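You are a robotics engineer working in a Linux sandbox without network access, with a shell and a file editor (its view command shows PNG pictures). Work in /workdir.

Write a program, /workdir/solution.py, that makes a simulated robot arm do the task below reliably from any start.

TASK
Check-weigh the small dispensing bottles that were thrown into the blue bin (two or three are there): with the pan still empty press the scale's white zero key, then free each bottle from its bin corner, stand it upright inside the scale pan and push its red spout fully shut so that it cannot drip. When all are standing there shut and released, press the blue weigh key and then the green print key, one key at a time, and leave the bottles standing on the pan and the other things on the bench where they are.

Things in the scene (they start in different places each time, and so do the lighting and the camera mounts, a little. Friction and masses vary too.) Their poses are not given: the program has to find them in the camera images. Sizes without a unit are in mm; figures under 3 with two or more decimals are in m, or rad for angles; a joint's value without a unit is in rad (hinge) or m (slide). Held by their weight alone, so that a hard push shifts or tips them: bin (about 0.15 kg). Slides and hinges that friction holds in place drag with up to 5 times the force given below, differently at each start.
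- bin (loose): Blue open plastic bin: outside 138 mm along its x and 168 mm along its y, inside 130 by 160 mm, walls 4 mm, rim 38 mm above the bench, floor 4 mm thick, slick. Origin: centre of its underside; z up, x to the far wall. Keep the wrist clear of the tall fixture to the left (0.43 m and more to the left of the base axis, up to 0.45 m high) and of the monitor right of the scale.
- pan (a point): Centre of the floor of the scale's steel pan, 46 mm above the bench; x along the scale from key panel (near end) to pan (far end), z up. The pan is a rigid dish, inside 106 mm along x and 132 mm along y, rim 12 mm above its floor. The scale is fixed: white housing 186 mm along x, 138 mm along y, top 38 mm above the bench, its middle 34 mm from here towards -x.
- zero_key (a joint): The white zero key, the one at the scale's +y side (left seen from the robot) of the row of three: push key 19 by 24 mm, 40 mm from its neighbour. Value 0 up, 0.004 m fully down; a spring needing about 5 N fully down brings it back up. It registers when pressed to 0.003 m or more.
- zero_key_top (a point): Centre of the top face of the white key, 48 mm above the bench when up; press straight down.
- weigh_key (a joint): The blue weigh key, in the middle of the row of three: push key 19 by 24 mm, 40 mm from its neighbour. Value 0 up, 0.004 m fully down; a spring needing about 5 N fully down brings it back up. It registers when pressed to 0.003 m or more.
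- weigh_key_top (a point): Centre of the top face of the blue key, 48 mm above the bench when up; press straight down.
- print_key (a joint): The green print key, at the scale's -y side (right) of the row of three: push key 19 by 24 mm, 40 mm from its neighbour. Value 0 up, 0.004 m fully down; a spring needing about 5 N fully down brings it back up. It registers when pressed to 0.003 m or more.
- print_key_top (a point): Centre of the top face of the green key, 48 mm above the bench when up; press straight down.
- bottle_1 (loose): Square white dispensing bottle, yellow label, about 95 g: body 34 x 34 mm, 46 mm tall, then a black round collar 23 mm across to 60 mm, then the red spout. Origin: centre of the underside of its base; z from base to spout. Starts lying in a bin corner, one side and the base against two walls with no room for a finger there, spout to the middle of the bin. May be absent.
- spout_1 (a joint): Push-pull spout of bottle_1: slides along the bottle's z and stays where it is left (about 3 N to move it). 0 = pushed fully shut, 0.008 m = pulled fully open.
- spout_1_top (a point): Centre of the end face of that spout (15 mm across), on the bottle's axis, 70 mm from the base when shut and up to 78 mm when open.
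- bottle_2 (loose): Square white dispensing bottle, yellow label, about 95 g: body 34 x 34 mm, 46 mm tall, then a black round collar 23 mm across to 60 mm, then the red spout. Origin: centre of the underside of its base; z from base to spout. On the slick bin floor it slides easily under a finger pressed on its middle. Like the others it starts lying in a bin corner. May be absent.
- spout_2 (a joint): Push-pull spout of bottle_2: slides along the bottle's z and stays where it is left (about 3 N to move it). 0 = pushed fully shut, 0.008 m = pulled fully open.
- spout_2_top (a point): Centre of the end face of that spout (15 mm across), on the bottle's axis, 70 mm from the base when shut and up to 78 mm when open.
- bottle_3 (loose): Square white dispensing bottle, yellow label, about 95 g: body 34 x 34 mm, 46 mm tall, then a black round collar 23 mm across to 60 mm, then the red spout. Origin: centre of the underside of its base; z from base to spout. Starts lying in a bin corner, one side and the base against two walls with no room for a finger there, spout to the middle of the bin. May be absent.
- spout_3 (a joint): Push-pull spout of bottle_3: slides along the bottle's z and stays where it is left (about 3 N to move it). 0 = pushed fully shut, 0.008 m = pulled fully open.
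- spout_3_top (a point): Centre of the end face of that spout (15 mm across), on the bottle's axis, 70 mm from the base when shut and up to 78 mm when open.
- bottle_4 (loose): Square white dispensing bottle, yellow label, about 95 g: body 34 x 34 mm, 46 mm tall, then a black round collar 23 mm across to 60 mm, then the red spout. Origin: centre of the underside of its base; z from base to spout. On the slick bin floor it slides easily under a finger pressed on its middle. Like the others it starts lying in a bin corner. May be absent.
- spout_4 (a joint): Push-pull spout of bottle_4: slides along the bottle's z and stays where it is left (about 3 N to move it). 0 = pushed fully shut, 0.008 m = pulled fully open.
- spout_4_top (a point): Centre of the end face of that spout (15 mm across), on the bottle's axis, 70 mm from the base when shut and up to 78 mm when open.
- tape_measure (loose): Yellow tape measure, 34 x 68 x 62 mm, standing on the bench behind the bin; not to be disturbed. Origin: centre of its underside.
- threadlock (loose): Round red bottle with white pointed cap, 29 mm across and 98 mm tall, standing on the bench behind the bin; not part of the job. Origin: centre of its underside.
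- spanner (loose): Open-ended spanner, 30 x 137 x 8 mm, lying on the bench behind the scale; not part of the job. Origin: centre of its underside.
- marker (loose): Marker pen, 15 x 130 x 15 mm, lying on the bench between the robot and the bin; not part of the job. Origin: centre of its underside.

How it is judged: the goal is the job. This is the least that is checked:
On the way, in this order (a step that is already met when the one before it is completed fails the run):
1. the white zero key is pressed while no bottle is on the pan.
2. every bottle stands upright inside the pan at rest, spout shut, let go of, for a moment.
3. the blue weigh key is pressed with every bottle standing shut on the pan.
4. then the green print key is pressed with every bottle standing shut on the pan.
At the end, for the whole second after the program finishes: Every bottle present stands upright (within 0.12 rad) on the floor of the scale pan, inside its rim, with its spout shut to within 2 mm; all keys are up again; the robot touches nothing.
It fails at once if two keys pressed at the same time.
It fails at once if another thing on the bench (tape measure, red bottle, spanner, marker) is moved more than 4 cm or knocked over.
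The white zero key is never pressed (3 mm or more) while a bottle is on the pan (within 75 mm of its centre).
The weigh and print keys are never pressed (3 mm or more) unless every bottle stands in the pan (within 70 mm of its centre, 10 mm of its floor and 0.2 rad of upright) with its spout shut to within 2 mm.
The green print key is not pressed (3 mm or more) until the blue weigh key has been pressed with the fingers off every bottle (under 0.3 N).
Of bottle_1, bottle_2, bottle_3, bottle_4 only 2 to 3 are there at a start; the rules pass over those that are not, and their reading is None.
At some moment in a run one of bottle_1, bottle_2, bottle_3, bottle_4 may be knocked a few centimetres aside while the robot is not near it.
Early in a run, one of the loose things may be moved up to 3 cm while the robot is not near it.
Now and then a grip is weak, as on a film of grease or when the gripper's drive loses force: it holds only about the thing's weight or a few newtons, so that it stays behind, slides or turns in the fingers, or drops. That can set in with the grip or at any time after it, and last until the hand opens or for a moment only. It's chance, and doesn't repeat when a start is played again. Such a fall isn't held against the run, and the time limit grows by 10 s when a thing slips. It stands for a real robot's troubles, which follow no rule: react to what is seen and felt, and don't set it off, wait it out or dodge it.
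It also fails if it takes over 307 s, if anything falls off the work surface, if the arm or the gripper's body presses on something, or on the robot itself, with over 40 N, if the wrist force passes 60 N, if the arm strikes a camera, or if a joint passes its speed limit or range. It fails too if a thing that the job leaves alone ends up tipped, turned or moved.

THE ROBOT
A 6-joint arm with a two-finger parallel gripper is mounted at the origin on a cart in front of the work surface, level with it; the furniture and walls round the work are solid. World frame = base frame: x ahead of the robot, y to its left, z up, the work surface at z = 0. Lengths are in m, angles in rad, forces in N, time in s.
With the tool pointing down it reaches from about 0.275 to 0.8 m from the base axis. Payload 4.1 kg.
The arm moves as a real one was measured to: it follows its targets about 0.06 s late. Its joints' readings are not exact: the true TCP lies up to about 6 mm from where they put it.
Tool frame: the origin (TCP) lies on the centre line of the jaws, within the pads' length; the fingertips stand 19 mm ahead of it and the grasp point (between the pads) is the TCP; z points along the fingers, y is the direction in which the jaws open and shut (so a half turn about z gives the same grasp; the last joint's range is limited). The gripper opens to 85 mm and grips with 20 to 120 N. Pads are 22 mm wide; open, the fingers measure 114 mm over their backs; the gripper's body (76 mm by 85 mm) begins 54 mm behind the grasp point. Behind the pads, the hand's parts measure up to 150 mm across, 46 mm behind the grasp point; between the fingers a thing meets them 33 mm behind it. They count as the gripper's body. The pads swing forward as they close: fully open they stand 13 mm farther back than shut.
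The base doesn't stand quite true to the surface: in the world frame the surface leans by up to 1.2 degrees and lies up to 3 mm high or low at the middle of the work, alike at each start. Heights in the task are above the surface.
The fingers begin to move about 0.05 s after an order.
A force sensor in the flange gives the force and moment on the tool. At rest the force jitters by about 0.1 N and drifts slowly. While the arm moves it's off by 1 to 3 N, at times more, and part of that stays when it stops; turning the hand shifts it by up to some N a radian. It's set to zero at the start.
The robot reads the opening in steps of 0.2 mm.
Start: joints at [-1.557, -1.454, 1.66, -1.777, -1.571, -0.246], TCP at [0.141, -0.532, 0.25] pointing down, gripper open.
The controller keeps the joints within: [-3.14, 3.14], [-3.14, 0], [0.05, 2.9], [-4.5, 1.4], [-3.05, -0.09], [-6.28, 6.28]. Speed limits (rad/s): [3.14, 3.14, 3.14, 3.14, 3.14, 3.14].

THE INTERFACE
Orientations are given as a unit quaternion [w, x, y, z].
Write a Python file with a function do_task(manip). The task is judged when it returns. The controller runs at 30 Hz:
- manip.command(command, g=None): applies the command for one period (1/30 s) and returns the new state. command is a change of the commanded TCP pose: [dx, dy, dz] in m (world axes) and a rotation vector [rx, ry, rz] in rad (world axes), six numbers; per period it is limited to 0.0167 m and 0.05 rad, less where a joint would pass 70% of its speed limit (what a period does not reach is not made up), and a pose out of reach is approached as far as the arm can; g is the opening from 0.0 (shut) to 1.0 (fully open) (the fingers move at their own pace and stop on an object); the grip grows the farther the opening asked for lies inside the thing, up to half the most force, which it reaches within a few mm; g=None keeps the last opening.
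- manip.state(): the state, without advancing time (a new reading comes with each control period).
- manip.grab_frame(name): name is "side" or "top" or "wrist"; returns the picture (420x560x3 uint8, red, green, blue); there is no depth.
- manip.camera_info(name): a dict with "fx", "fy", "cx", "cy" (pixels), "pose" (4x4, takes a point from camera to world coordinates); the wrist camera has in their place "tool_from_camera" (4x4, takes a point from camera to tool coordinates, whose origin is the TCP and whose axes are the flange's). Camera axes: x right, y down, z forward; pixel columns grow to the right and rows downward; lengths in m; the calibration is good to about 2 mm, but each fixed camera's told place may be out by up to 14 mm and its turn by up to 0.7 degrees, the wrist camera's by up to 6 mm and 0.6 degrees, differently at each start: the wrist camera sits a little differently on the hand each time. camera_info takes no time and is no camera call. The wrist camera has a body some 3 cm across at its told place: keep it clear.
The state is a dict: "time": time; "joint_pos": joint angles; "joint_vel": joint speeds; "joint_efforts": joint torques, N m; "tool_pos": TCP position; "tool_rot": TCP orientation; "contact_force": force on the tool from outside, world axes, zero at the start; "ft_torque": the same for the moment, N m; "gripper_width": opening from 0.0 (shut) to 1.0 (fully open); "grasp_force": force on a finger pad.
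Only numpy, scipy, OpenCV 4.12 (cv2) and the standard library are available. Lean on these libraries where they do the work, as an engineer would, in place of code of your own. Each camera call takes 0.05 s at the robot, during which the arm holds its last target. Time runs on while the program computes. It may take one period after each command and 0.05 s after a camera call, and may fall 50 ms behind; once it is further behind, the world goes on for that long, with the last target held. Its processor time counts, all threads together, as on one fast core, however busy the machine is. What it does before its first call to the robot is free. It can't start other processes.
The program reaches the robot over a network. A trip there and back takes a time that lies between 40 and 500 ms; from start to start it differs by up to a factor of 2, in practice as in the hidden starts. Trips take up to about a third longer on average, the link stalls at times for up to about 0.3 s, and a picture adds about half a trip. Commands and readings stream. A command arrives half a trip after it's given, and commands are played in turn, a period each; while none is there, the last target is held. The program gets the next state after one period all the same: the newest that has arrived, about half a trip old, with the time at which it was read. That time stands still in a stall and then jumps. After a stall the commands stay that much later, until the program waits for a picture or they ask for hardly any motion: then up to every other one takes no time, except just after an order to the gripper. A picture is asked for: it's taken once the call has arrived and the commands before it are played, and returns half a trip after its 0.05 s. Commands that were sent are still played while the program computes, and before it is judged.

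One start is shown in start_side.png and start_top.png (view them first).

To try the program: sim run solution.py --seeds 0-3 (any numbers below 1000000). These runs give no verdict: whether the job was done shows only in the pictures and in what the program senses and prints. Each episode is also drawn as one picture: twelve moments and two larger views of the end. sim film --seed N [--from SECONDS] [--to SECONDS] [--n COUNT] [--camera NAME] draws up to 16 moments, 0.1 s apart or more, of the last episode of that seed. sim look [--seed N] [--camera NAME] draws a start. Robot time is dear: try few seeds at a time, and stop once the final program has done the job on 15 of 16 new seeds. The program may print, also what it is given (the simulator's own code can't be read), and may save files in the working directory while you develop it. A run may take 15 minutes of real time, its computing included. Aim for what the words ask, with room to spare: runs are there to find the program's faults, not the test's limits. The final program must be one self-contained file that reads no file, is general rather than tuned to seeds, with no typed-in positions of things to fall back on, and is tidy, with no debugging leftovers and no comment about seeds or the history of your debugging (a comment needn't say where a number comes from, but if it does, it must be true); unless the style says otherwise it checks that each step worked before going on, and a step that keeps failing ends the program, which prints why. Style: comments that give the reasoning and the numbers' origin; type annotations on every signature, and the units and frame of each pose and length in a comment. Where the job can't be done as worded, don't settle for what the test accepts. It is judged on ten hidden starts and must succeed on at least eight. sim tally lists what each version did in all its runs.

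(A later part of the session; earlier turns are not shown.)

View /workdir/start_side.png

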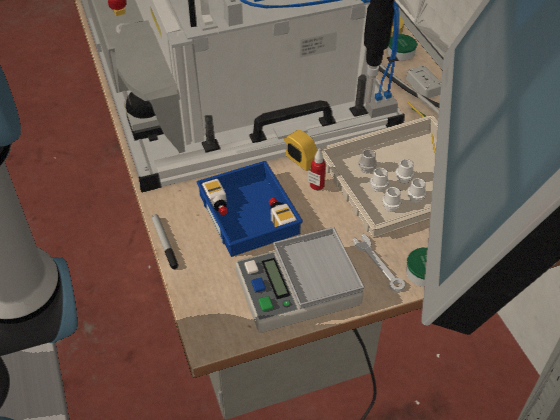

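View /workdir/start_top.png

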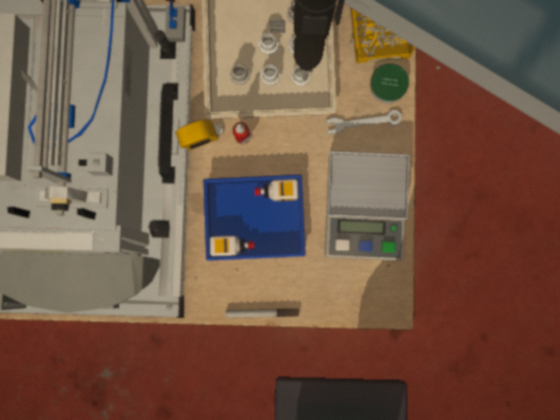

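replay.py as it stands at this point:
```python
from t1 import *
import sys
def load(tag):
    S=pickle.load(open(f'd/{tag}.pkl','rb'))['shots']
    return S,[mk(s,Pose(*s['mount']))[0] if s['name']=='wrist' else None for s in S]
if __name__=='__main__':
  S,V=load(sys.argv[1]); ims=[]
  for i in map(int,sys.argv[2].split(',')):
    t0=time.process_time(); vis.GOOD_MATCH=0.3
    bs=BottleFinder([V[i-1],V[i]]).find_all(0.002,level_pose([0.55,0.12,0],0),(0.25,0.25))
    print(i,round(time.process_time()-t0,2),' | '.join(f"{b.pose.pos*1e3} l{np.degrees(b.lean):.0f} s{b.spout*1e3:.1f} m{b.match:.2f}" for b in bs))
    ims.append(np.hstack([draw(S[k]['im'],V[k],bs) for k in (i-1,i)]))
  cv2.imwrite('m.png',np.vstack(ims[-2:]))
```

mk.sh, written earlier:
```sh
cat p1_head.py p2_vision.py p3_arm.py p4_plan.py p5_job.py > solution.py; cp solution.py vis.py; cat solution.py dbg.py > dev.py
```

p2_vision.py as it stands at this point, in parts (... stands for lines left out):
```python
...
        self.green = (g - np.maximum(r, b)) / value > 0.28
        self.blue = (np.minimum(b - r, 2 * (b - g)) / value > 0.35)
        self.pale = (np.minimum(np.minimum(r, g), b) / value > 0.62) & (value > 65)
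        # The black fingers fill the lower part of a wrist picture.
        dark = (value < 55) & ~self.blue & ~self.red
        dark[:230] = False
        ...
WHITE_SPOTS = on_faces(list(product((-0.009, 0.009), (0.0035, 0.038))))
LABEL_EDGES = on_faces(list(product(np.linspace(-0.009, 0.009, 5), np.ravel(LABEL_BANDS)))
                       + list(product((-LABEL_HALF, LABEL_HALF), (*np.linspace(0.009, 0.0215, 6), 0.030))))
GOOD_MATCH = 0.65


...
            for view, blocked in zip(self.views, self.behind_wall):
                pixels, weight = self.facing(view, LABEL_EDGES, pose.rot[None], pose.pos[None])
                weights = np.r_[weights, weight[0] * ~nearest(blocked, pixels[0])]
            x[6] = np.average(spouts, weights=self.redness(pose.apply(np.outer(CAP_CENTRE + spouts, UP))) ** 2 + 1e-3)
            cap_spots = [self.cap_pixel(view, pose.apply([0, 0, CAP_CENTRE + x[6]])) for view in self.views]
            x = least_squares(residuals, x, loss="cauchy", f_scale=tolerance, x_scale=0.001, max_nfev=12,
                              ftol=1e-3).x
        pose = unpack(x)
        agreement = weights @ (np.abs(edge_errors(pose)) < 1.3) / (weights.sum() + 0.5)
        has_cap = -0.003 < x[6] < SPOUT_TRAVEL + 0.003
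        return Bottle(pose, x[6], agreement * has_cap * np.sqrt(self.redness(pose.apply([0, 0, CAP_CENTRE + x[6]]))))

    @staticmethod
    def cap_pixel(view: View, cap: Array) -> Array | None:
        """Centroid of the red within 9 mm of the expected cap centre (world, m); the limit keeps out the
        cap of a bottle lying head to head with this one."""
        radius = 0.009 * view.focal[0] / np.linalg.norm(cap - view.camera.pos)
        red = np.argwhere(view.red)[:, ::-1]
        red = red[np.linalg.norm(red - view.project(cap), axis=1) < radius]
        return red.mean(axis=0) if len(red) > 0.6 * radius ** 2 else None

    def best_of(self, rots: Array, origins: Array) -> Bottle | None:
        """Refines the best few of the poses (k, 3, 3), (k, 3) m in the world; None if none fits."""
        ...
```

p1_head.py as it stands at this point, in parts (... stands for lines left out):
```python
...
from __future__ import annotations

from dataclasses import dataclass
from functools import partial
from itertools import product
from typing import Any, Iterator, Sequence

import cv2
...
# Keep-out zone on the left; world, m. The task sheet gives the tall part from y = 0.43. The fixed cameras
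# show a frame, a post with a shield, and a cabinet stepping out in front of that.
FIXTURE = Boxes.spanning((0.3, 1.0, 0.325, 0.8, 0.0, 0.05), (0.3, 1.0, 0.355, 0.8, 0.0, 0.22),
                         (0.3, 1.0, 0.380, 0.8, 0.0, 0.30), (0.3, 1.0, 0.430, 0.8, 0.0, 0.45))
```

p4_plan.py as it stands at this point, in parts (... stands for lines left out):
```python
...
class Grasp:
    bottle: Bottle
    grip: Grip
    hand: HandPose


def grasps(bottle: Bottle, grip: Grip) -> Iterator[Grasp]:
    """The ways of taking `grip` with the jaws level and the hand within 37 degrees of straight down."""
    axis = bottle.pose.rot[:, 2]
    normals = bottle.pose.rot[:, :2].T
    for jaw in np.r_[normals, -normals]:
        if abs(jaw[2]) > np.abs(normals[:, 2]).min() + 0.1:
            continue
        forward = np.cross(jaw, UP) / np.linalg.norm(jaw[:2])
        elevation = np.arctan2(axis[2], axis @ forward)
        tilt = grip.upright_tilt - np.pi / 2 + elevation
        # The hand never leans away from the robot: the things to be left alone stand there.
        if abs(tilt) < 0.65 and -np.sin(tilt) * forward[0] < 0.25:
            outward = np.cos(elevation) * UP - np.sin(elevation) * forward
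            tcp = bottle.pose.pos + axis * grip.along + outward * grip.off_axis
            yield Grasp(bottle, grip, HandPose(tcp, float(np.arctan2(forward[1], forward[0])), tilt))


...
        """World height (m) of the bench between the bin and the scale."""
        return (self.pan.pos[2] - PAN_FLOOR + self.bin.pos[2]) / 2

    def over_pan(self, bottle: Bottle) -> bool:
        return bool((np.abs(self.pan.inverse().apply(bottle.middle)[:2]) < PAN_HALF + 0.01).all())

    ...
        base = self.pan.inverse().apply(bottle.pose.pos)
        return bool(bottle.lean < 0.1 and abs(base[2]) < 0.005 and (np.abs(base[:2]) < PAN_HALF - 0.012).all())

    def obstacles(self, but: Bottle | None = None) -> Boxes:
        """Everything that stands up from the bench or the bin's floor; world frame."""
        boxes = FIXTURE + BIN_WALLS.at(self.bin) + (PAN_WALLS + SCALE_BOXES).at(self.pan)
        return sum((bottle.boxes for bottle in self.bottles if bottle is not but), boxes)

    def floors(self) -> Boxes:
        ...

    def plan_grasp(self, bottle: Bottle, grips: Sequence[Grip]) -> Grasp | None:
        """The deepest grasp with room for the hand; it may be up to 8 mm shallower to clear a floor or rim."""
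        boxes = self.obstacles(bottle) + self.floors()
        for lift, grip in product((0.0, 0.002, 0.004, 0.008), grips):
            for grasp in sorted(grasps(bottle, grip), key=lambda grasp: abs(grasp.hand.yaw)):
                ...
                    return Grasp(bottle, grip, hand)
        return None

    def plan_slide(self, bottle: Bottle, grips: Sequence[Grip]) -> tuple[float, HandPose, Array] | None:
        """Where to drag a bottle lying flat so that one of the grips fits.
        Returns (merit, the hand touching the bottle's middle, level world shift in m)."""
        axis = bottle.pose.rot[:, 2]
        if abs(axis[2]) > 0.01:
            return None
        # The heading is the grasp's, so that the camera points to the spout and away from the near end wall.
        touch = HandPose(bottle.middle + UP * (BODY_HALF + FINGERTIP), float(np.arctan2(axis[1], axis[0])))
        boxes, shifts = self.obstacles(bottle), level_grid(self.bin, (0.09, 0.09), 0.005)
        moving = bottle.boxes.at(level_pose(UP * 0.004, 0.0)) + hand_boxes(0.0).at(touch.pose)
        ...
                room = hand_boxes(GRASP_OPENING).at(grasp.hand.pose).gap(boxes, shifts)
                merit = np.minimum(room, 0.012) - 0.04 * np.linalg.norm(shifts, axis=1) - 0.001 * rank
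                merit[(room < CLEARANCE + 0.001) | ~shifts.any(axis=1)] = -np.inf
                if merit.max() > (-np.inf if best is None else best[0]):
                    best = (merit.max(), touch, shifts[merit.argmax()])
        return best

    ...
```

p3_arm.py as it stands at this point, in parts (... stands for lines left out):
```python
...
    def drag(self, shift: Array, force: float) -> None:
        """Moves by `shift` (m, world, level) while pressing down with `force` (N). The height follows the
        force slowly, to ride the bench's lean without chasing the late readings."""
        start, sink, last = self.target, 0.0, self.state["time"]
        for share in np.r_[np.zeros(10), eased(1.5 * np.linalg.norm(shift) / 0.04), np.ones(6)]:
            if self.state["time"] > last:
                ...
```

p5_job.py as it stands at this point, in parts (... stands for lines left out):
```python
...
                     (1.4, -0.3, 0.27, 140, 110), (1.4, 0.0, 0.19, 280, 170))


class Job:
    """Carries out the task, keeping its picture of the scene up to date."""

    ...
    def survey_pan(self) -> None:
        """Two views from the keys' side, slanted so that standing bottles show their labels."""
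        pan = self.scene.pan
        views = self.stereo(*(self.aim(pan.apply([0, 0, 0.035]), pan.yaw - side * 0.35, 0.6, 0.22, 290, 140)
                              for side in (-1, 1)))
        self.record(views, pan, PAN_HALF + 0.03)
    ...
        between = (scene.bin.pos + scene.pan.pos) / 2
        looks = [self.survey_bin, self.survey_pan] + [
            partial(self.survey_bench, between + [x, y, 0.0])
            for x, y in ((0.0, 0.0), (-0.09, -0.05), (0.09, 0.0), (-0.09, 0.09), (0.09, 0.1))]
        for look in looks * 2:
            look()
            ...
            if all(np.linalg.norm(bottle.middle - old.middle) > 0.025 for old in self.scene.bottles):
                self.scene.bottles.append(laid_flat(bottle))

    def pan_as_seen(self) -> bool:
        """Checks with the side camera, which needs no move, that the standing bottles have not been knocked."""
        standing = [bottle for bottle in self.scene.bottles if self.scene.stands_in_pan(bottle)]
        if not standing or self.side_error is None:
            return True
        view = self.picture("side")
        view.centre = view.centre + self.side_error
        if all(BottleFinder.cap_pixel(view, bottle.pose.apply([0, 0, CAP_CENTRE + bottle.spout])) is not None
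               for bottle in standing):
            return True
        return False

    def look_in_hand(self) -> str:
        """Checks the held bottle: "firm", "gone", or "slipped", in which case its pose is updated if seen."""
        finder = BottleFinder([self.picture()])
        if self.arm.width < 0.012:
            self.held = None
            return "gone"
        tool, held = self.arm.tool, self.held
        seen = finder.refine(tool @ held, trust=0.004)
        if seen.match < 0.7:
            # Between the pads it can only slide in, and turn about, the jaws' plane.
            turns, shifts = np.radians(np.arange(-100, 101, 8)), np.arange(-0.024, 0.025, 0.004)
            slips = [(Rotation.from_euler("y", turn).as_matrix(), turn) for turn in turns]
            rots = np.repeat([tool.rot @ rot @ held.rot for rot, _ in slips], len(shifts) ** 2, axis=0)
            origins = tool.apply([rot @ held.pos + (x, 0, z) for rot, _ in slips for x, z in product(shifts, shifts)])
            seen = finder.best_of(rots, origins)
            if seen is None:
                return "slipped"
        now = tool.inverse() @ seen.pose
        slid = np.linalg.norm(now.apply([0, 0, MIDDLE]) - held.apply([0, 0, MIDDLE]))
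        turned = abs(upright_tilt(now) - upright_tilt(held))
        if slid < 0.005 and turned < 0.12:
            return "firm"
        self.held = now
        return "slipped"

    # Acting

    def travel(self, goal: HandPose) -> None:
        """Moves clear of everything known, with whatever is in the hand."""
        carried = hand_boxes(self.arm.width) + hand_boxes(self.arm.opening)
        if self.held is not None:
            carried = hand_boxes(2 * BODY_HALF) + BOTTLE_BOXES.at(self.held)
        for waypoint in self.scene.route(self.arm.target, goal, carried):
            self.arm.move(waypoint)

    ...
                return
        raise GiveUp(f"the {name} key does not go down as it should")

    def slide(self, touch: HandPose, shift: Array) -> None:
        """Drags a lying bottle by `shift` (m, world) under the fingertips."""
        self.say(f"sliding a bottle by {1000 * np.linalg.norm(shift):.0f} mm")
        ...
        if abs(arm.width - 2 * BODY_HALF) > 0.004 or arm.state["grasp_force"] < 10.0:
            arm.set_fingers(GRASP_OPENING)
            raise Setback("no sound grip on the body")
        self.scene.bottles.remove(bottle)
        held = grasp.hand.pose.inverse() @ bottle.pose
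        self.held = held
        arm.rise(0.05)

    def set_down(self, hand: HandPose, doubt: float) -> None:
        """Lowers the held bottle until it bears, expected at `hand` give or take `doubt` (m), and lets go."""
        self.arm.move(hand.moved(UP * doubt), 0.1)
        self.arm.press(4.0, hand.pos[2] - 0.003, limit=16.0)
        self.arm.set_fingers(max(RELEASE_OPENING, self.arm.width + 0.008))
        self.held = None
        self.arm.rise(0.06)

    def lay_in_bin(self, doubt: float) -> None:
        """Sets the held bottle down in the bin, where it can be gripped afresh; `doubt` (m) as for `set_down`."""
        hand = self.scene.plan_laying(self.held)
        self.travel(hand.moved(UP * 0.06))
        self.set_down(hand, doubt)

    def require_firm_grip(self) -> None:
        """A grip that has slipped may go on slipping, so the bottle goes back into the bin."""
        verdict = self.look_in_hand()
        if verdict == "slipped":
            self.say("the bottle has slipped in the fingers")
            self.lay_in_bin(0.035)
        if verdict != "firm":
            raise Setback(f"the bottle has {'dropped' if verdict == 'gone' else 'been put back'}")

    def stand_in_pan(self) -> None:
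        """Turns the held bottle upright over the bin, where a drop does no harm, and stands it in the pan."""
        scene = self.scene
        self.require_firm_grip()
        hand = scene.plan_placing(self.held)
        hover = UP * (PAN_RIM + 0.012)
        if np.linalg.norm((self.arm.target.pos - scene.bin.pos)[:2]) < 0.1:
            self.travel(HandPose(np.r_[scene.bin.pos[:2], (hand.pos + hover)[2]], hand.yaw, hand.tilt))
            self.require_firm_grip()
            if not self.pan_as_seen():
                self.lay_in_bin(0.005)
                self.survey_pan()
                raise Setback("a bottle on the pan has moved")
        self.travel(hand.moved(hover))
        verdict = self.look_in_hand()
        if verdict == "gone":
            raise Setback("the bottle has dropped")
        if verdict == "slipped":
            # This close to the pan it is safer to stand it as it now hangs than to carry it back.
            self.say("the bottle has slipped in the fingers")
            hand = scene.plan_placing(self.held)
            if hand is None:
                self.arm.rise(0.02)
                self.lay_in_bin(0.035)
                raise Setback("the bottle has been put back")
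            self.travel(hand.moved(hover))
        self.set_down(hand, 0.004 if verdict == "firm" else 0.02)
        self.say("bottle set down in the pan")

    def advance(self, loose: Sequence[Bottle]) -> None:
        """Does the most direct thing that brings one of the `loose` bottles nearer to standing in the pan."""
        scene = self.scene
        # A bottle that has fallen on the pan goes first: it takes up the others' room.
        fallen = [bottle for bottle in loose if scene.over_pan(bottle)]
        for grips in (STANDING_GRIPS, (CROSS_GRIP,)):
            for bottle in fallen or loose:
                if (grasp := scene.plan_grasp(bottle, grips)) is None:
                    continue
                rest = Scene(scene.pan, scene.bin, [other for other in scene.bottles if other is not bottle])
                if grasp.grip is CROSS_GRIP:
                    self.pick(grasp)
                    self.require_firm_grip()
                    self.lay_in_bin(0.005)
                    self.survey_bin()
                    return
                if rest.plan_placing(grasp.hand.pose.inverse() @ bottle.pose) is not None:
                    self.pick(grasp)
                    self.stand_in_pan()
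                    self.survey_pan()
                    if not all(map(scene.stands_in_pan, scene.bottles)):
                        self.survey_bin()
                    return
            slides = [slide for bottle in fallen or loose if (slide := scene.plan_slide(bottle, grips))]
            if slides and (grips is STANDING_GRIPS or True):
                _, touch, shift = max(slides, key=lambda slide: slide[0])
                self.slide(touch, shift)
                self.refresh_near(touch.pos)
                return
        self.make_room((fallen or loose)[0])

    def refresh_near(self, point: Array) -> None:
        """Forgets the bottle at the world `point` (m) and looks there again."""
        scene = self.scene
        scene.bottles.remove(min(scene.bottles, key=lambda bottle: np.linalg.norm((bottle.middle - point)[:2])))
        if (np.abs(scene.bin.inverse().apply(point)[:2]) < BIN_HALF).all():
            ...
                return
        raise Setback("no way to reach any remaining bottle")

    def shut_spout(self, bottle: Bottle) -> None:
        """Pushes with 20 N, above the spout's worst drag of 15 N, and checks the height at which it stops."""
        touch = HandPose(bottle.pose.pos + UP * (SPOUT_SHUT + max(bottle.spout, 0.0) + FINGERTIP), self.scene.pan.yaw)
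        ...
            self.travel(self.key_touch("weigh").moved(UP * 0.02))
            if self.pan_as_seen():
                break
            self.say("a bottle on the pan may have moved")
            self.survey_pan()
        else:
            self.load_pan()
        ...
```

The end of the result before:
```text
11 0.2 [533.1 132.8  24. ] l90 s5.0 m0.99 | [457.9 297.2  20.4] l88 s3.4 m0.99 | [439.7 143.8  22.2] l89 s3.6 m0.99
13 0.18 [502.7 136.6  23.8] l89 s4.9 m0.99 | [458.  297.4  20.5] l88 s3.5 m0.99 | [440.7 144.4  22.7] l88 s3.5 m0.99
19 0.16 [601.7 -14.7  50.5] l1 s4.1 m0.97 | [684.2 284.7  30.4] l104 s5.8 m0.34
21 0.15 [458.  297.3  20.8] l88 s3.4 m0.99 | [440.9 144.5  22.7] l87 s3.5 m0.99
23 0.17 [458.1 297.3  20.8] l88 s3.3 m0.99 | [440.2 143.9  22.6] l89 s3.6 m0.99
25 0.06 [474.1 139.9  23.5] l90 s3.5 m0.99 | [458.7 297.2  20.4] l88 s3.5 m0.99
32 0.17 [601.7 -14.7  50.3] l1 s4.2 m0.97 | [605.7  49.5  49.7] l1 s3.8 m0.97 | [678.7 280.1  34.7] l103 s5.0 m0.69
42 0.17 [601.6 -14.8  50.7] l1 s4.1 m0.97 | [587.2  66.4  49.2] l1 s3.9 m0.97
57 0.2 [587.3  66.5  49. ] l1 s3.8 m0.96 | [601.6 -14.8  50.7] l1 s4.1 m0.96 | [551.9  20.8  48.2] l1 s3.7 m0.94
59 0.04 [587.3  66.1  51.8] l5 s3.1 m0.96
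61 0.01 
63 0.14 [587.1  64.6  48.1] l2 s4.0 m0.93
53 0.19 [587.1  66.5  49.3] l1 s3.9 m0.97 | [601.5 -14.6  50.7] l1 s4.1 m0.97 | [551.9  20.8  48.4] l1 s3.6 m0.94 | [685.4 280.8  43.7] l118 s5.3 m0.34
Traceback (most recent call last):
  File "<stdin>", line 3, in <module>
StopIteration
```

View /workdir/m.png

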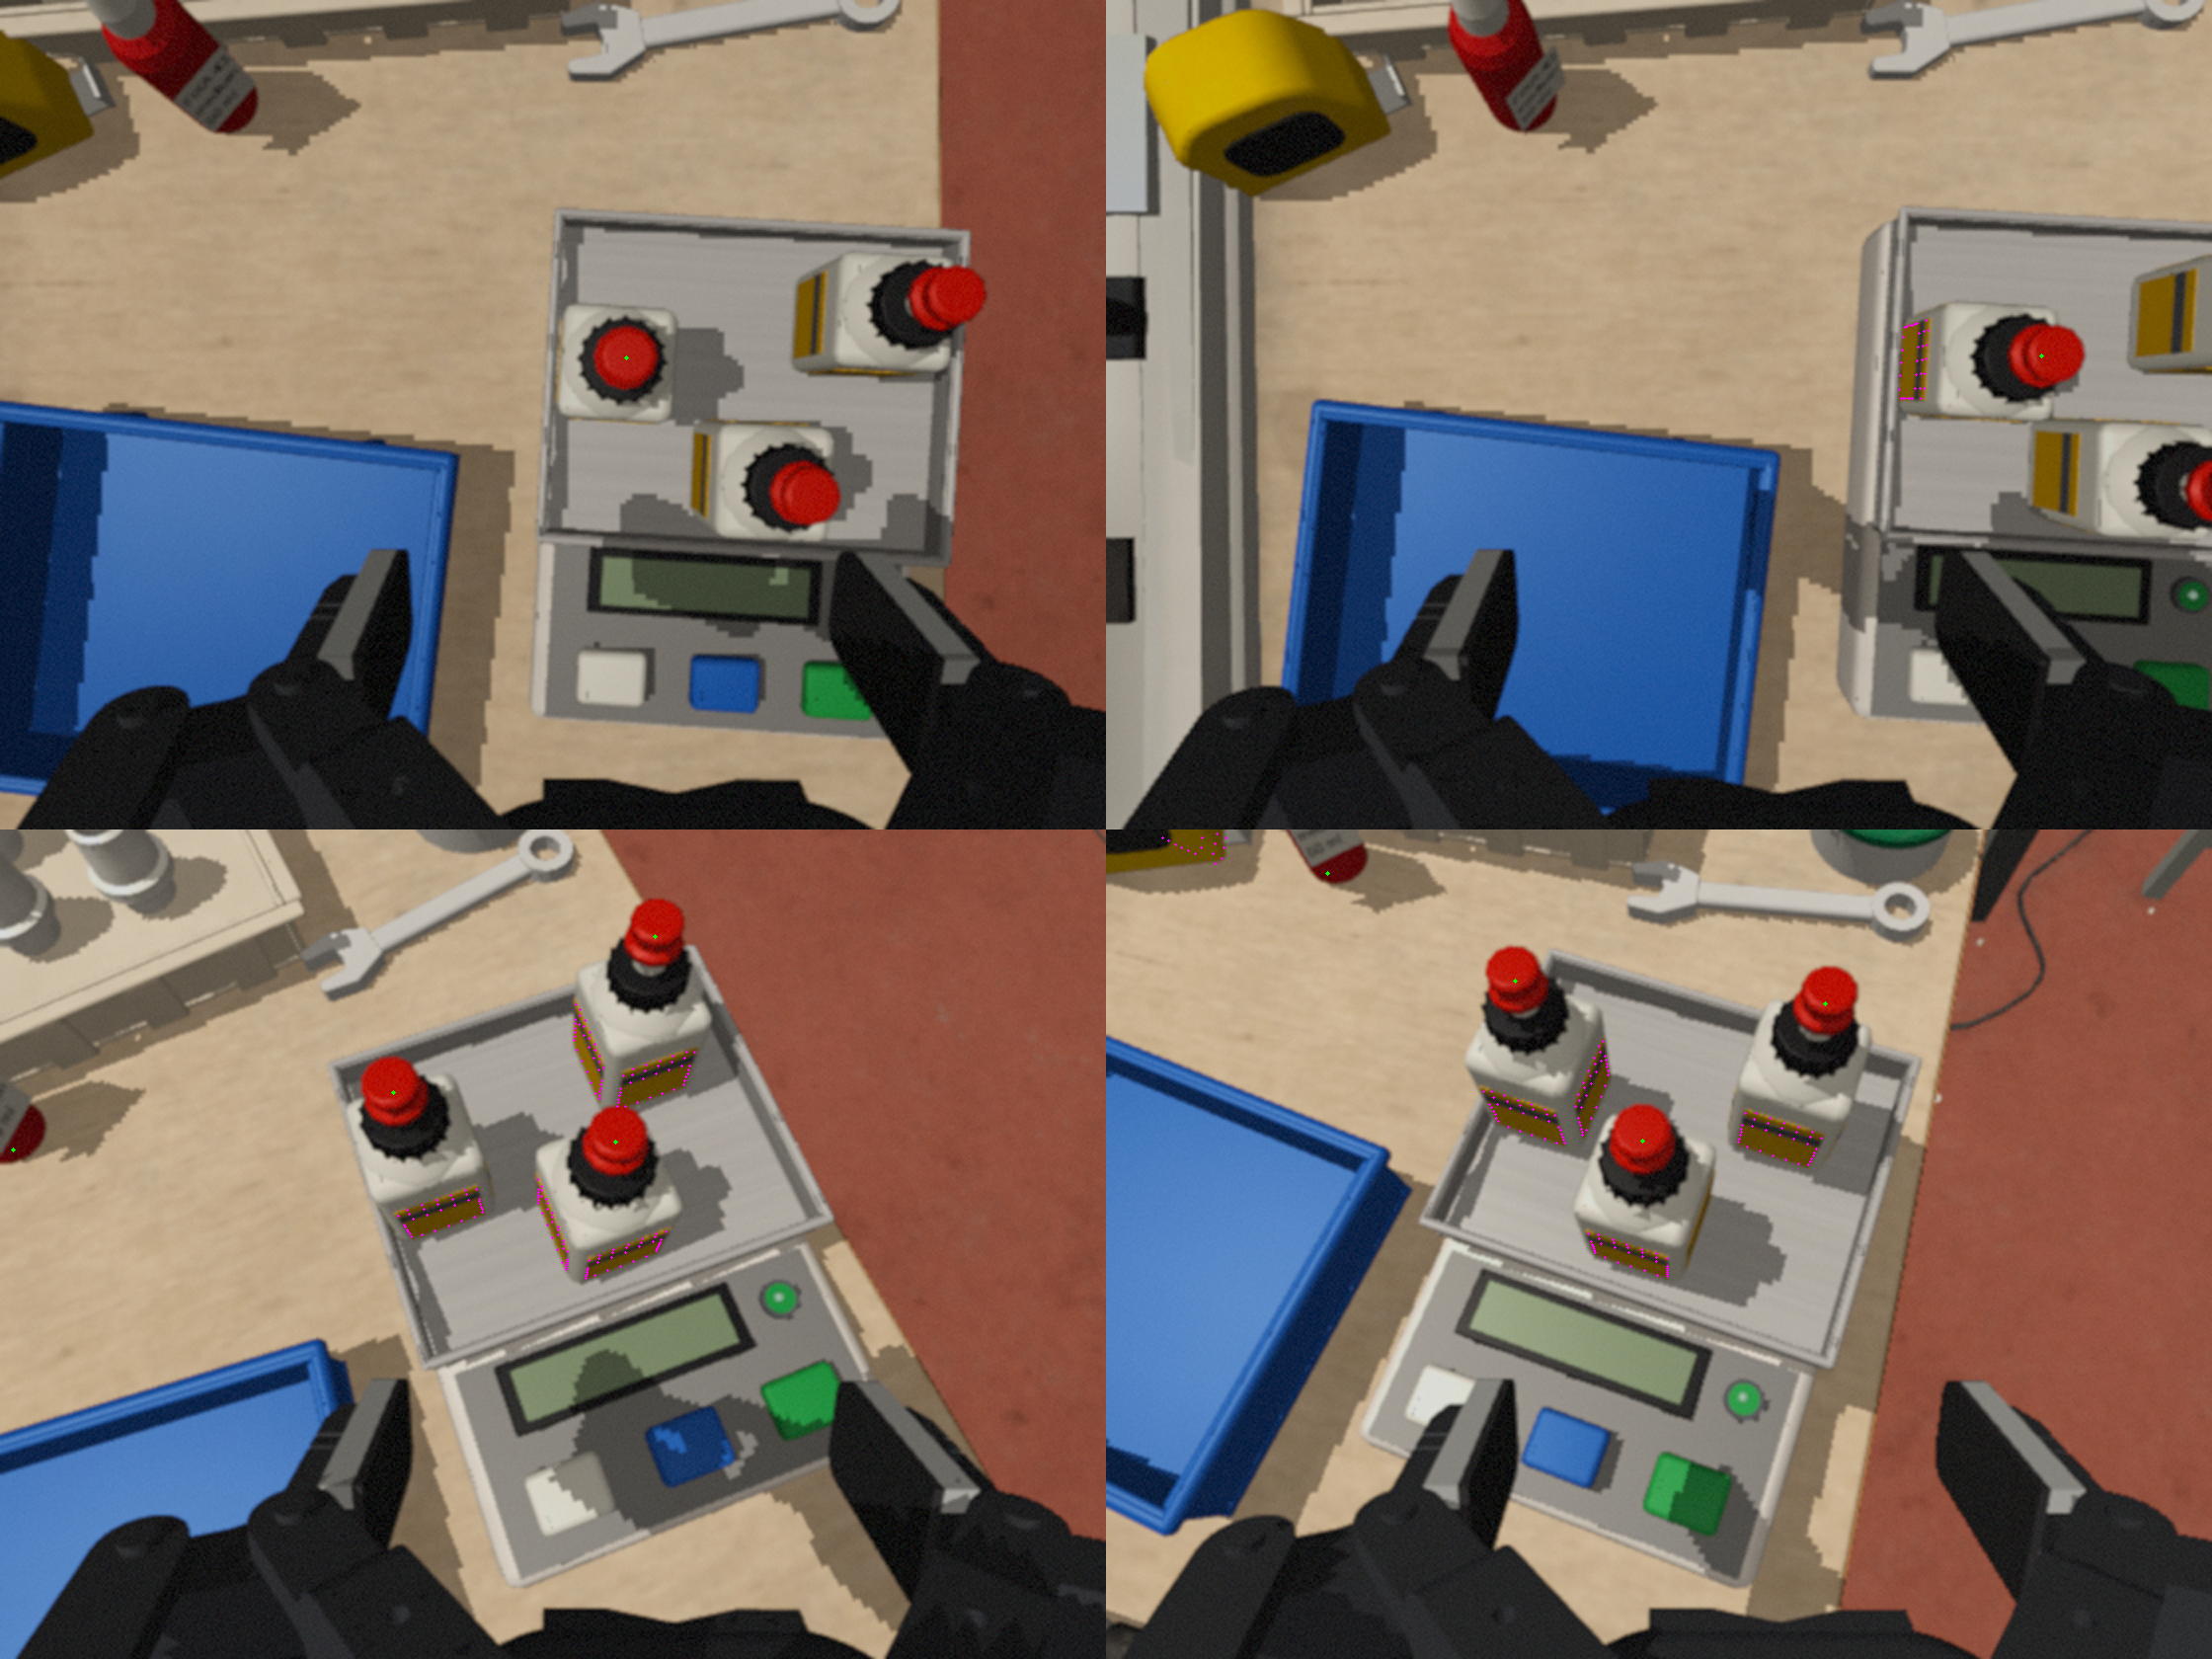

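```bash
cd /workdir; python3 - <<'E'
def sub(f,*pairs):
    s=open(f).read()
    for a,b in zip(pairs[::2],pairs[1::2]):
        assert a in s,a
        s=s.replace(a,b)
    open(f,'w').write(s)
sub('p2_vision.py',
"        # The black fingers fill","        self.black = (value < 115) & ~(self.red | self.yellow | self.blue)    # loose enough for glare\n        # The black fingers fill",
"""        has_cap = -0.003 < x[6] < SPOUT_TRAVEL + 0.003
        return Bottle(pose, x[6], agreement * has_cap * np.sqrt(self.redness(pose.apply([0, 0, CAP_CENTRE + x[6]]))))
""","""        plausible = -0.003 < x[6] < SPOUT_TRAVEL + 0.003 and self.has_collar(pose)
        return Bottle(pose, x[6], agreement * plausible * np.sqrt(self.redness(pose.apply([0, 0, CAP_CENTRE + x[6]]))))

    def has_collar(self, pose: Pose) -> bool:
        \"\"\"Whether a bottle at `pose` (bottle to world) shows black where its collar would be.\"\"\"
        collar = pose.apply(COLLAR_RING)
        return any(nearest(view.black, view.project(collar)).mean() > 0.3 for view in self.views)
""",
"GOOD_MATCH = 0.65","COLLAR_RING = np.array([(0.009 * np.cos(a), 0.009 * np.sin(a), 0.056) for a in np.arange(12) * np.pi / 6])\nGOOD_MATCH = 0.65",
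"""            x[6] = np.average(spouts, weights=self.redness(pose.apply(np.outer(CAP_CENTRE + spouts, UP))) ** 2 + 1e-3)
""","""            if tolerance > 1:       # the last pass keeps the spout where the fit has put it
                red = self.redness(pose.apply(np.outer(CAP_CENTRE + spouts, UP)))
                x[6] = np.average(spouts, weights=red ** 2 + 1e-3)
""",
"""        red = red[np.linalg.norm(red - view.project(cap), axis=1) < radius]
        return red.mean(axis=0) if len(red) > 0.6 * radius ** 2 else None
""","""        pixel = view.project(cap)
        for _ in range(4):
            near = red[np.linalg.norm(red - pixel, axis=1) < radius]
            if len(near) < 0.6 * radius ** 2:
                return None
            pixel = near.mean(axis=0)
        return pixel
""","""Centroid of the red within 9 mm of the expected cap centre (world, m); the limit keeps out the
        cap of a bottle lying head to head with this one.""","""Centre of the red patch at the expected cap centre (world, m), by mean shift. The 9 mm window
        keeps out the cap of a bottle lying head to head with this one.""")
sub('p1_head.py',"""0.430, 0.8, 0.0, 0.45))
""","""0.430, 0.8, 0.0, 0.45))
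# Keep-out zones overhead, from the fixed cameras; world, m: the hanging screwdriver, and the monitor, whose
# lower edge runs slantwise past the scale's far right corner.
OVERHEAD = (Boxes.spanning((0.76, 1.0, -0.1, 0.8, 0.1, 0.8))
            + Boxes.spanning((-0.05, 0.6, -0.1, 0.0, 0.3, 0.8)).at(level_pose([0.58, -0.305, 0.0], 1.07)))
""")
sub('p4_plan.py',"boxes = FIXTURE + BIN","boxes = FIXTURE + OVERHEAD + BIN",
"    def over_pan(","""    def in_bin(self, bottle: Bottle) -> bool:
        return bool((np.abs(self.bin.inverse().apply(bottle.middle)[:2]) < BIN_HALF).all())

    def over_pan(""",
"""    def obstacles(self, but: Bottle | None = None) -> Boxes:""","""    def without(self, bottle: Bottle) -> Scene:
        return Scene(self.pan, self.bin, [other for other in self.bottles if other is not bottle])

    def obstacles(self) -> Boxes:""",
"for bottle in self.bottles if bottle is not but), boxes)","for bottle in self.bottles), boxes)",
"self.obstacles(bottle)","self.without(bottle).obstacles()",
"""    hand: HandPose


def grasps""","""    hand: HandPose

    @property
    def held(self) -> Pose:
        \"\"\"Bottle to tool.\"\"\"
        return self.hand.pose.inverse() @ self.bottle.pose


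@dataclass(frozen=True)
class Slide:
    \"\"\"`touch` puts the fingertips on the bottle's middle; `shift` is level, world, m.\"\"\"
    bottle: Bottle
    touch: HandPose
    shift: Array
    merit: float


def grasps""",
"-> tuple[float, HandPose, Array] | None:","-> Slide | None:",
"""one of the grips fits.
        Returns (merit, the hand touching the bottle's middle, level world shift in m).\"\"\"""","""one of the grips fits with most room.\"\"\"""",
"""(-np.inf if best is None else best[0]):
                    best = (merit.max(), touch, shifts[merit.argmax()])""","""(-np.inf if best is None else best.merit):
                    best = Slide(bottle, touch, shifts[merit.argmax()], merit.max())""")
sub('p3_arm.py',"start, sink, last = self.target, 0.0, self.state[\"time\"]","start, last = self.target, self.state[\"time\"]\n        sink = force / CONTACT_STIFFNESS / 2    # about half of the force is there from `press`")
s=open('p5_job.py').read()
a=s.index("    def pan_as_seen"); b=s.index("    # Acting")
s=s[:a]+'''    def pan_as_seen(self) -> bool:
        """Checks with the side camera, which needs no move, that the standing bottles have not been knocked."""
        standing = [bottle for bottle in self.scene.bottles if self.scene.stands_in_pan(bottle)]
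        if not standing or self.side_error is None:
            return True
        view = self.picture("side")
        view.centre = view.centre + self.side_error
        for bottle in standing:
            cap = bottle.pose.apply([0, 0, CAP_CENTRE + bottle.spout])
            pixel = BottleFinder.cap_pixel(view, cap)
            if pixel is None or np.linalg.norm(pixel - view.project(cap)) > 4.5:     # about 7 mm
                return False
        return True

    def recheck_pan(self) -> None:
        """Surveys the pan after an alarm from the side camera; if nothing had moved, stops heeding that camera."""
        before = [bottle.middle for bottle in self.scene.bottles]
        self.survey_pan()
        if all(any(np.linalg.norm(bottle.middle - middle) < 0.003 for bottle in self.scene.bottles)
               for middle in before):
            self.side_error = None

    def look_in_hand(self) -> Hold:
        """Checks the held bottle by the opening and the wrist camera, and updates its pose if it is seen."""
        finder = BottleFinder([self.picture()])
        if self.arm.width < 0.012:      # narrower than the spout
            self.held = None
            return Hold.GONE
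        tool, held = self.arm.tool, self.held
        seen = finder.refine(tool @ held, trust=0.004)
        if seen.match < 0.8:
            # Between the pads it can only slide in, and turn about, the jaws' plane.
            turns = Rotation.from_euler("y", np.arange(-104, 105, 8)[:, None], degrees=True).as_matrix()
            slips = [Pose(turn, np.array([x, 0, z]))
                     for turn, x, z in product(turns, *[np.arange(-0.024, 0.025, 0.004)] * 2)]
            poses = [tool @ slip @ held for slip in slips]
            seen = finder.best_of(np.array([pose.rot for pose in poses]), np.array([pose.pos for pose in poses]))
            if seen is None:
                return Hold.UNSEEN
        self.held = tool.inverse() @ seen.pose
        slid = np.linalg.norm(self.held.apply([0, 0, MIDDLE]) - held.apply([0, 0, MIDDLE]))
        turned = abs(upright_tilt(self.held) - upright_tilt(held))
        return Hold.FIRM if slid < 0.005 and turned < 0.12 else Hold.SLIPPED

'''+s[b:]
a=s.index("    def slide("); b=s.index("    def pick(")
s=s[:a]+'''    def slide(self, slide: Slide) -> None:
        """Drags a lying bottle under the fingertips, then looks where it has ended up."""
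        scene, bottle = self.scene, slide.bottle
        self.say(f"sliding a bottle by {1000 * np.linalg.norm(slide.shift):.0f} mm")
        if self.poke(slide.touch, force=4.0, depth=0.004, limit=16.0) is None:
            raise Setback("no bottle under the finger")
        self.arm.drag(slide.shift, force=8.0)
        self.arm.rise(0.02)
        if scene.in_bin(bottle):
            self.survey_bin()
        elif scene.over_pan(bottle):
            self.survey_pan()
        else:
            scene.bottles.remove(bottle)
            self.survey_bench(bottle.middle)
        if any(np.linalg.norm(other.middle - bottle.middle) < 0.002 for other in scene.bottles):
            raise Setback("the bottle did not slide")

'''+s[b:]
a=s.index("        self.scene.bottles.remove(bottle)\n        held ="); b=s.index("    def shut_spout")
s=s[:a]+'''        self.scene.bottles.remove(bottle)
        self.held = grasp.held
        arm.rise(0.05)
        self.require_firm_grip()

    def set_down(self, hand: HandPose, doubt: float) -> None:
        """Lowers the held bottle until it bears, expected at `hand` but up to `doubt` (m) sooner, and lets go."""
        self.arm.move(hand.moved(UP * doubt), 0.1)
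        self.arm.press(4.0, hand.pos[2] - 0.003, limit=16.0 if doubt < 0.01 else 26.0)
        self.arm.set_fingers(max(RELEASE_OPENING, self.arm.width + 0.008))
        self.held = None
        self.arm.rise(0.06)

    def lay_in_bin(self, hold: Hold = Hold.FIRM) -> None:
        """Sets the held bottle down in the bin, where it can be gripped afresh."""
        hand = self.scene.plan_laying(self.held)
        self.travel(hand.moved(UP * 0.06))
        self.set_down(hand, hold.value)

    def require_firm_grip(self) -> None:
        """A grip that has slipped may go on slipping, so the bottle goes back into the bin."""
        hold = self.look_in_hand()
        if hold is Hold.GONE:
            raise Setback("the bottle has dropped")
        if hold is not Hold.FIRM:
            self.lay_in_bin(hold)
            raise Setback("the bottle slipped in the fingers and was put back")

    def stand_in_pan(self) -> None:
        """Turns the held bottle upright over the bin, where a drop does no harm, and stands it in the pan."""
        scene, hover = self.scene, UP * (PAN_RIM + 0.012)
        hand, hold = scene.plan_placing(self.held), Hold.FIRM
        if hand is not None and np.linalg.norm((self.arm.target.pos - scene.bin.pos)[:2]) < 0.1:
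            self.travel(HandPose(np.r_[scene.bin.pos[:2], (hand.pos + hover)[2]], hand.yaw, hand.tilt))
            self.require_firm_grip()
            if not self.pan_as_seen():
                self.lay_in_bin()
                self.recheck_pan()
                raise Setback("a bottle on the pan seems to have moved")
        if hand is not None:
            self.travel(hand.moved(hover))
            hold = self.look_in_hand()
            if hold is Hold.GONE:
                raise Setback("the bottle has dropped")
            # This close to the pan, a bottle that has slipped is safer stood as it hangs than carried back.
            hand = None if hold is Hold.UNSEEN else scene.plan_placing(self.held)
        if hand is None:
            self.arm.rise(0.02)
            self.lay_in_bin(hold)
            raise Setback("the bottle could not be stood as it was held and was put back")
        self.travel(hand.moved(hover))
        self.set_down(hand, hold.value)
        self.say("bottle set down in the pan" + (", after slipping in the fingers" if hold is Hold.SLIPPED else ""))

    def advance(self, loose: Sequence[Bottle]) -> None:
        """Does the most direct thing that brings one of the `loose` bottles nearer to standing in the pan."""
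        scene = self.scene
        # A bottle that has fallen on the pan goes first: it takes up the others' room.
        loose = list(filter(scene.over_pan, loose)) or loose

        def best_slide(bottles: Iterable[Bottle], grips: Sequence[Grip]) -> Slide | None:
            slides = filter(None, (scene.plan_slide(bottle, grips) for bottle in bottles))
            return max(slides, key=lambda slide: slide.merit, default=None)

        def first_grasp(bottles: Iterable[Bottle], grips: Sequence[Grip]) -> Grasp | None:
            return next(filter(None, (scene.plan_grasp(bottle, grips) for bottle in bottles)), None)

        for grasp in filter(None, (scene.plan_grasp(bottle, STANDING_GRIPS) for bottle in loose)):
            if scene.without(grasp.bottle).plan_placing(grasp.held) is not None:
                self.pick(grasp)
                self.stand_in_pan()
                self.survey_pan()
                if any(map(scene.in_bin, scene.bottles)):
                    self.survey_bin()
                return
        standing = sorted(filter(scene.stands_in_pan, scene.bottles),
                          key=lambda bottle: np.linalg.norm(bottle.middle - loose[0].middle))
        # Only the bin's floor is known to be slick, so elsewhere lifting is tried before sliding.
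        # The last resort is to park a standing bottle in the bin to make room on the pan.
        plan = (best_slide(filter(scene.in_bin, loose), STANDING_GRIPS) or first_grasp(loose, [CROSS_GRIP])
                or best_slide(loose, [CROSS_GRIP]) or first_grasp(standing, STANDING_GRIPS))
        if plan is None:
            raise Setback("no way to reach any remaining bottle")
        if isinstance(plan, Slide):
            self.slide(plan)
        else:
            self.pick(plan)
            self.lay_in_bin()
            self.survey_bin()

'''+s[b:]
s=s.replace('''            self.say("a bottle on the pan may have moved")
            self.survey_pan()''','''            self.say("a bottle on the pan seems to have moved")
            self.recheck_pan()''')
s=s.replace('''class Job:''','''class Hold(Enum):
    """The state of a grip. The value is how much sooner than planned (m) the bottle may touch down."""
    FIRM = 0.005
    SLIPPED = 0.02
    UNSEEN = 0.04
    GONE = 0.0


class Job:''')
s=s.replace("(-0.09, 0.09), (0.09, 0.1))]","(-0.09, 0.09), (0.05, 0.08))]").replace("(0.09, 0.0),","(0.07, 0.0),").replace("pan.yaw - side * 0.35, 0.6, 0.22","pan.yaw - side * 0.35, 0.68, 0.22")
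open('p5_job.py','w').write(s)
sub('p1_head.py',"from functools","from enum import Enum\nfrom functools","Any, Iterator","Any, Iterable, Iterator")
E
sh mk.sh; python3 replay.py r40341 11,19,21,32,42,57,59,63,53
python3 - <<'E'
from replay import *
S,V=load('r40341')
held=next(iter(grasps(Bottle(Pose(Rotation.from_euler('x',np.pi/2).as_matrix(),np.zeros(3)),0,1),STANDING_GRIPS[0]))).held
for i in (15,16,17,27,28,30,38,39,48,49,51):
    b=BottleFinder([V[i]]).refine(V[i].tool@held,0.004); n=V[i].tool.inverse()@b.pose; print(i,(n.pos-held.pos)*1e3,round(np.degrees(upright_tilt(n)),1),round(b.match,2))
E
```

```text
11 0.21 [533.1 132.8  24. ] l90 s5.0 m0.99 | [457.9 297.2  20.4] l88 s3.4 m0.99 | [439.7 143.8  22.2] l89 s3.6 m0.99
19 0.19 [601.7 -14.7  50.5] l1 s4.4 m0.97
21 0.11 [458.  297.3  20.8] l88 s3.4 m0.99 | [440.7 143.9  23.1] l89 s3.6 m0.99
32 0.19 [601.7 -14.8  50.4] l1 s4.3 m0.97 | [605.7  49.5  49.7] l1 s3.1 m0.97
42 0.2 [601.6 -14.8  50.7] l1 s4.2 m0.97 | [587.2  66.4  49.4] l1 s3.2 m0.97 | [684.1 283.1  25.6] l96 s7.9 m0.51
57 0.23 [587.3  66.5  49.1] l1 s3.3 m0.96 | [601.6 -14.8  50.6] l1 s4.2 m0.96 | [551.9  20.8  48.2] l1 s3.5 m0.94
59 0.06 [587.   66.1  51.4] l3 s0.4 m0.95
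63 0.16 [587.1  64.6  48.1] l2 s4.0 m0.93
53 0.21 [587.1  66.5  49.5] l1 s3.1 m0.97 | [601.5 -14.6  50.7] l1 s4.2 m0.97 | [551.9  20.8  48.4] l1 s3.4 m0.94 | [682.4 284.8  26.3] l97 s9.4 m0.52
15 [ 0.3 -0.3 -0.1] 60.0 0.95
16 [ 0.2 -0.4 -0.5] 60.4 0.95
17 [ 0.2 -0.5 -0.6] 60.5 0.95
27 [ 0.4 -0.2 -0.1] 59.9 0.95
28 [ 0.2 -0.4 -0.4] 60.3 0.95
30 [ 0.2 -0.4 -0.5] 60.4 0.95
38 [ 0.  -0.4  0.1] 59.1 0.95
39 [ 1.7 -0.8  4. ] 57.2 0.94
48 [-0.8 -0.5  0.6] 59.0 0.95
49 [-0.9 -0.8 -0. ] 59.6 0.94
51 [-0.9 -0.8 -0.1] 59.6 0.94
```

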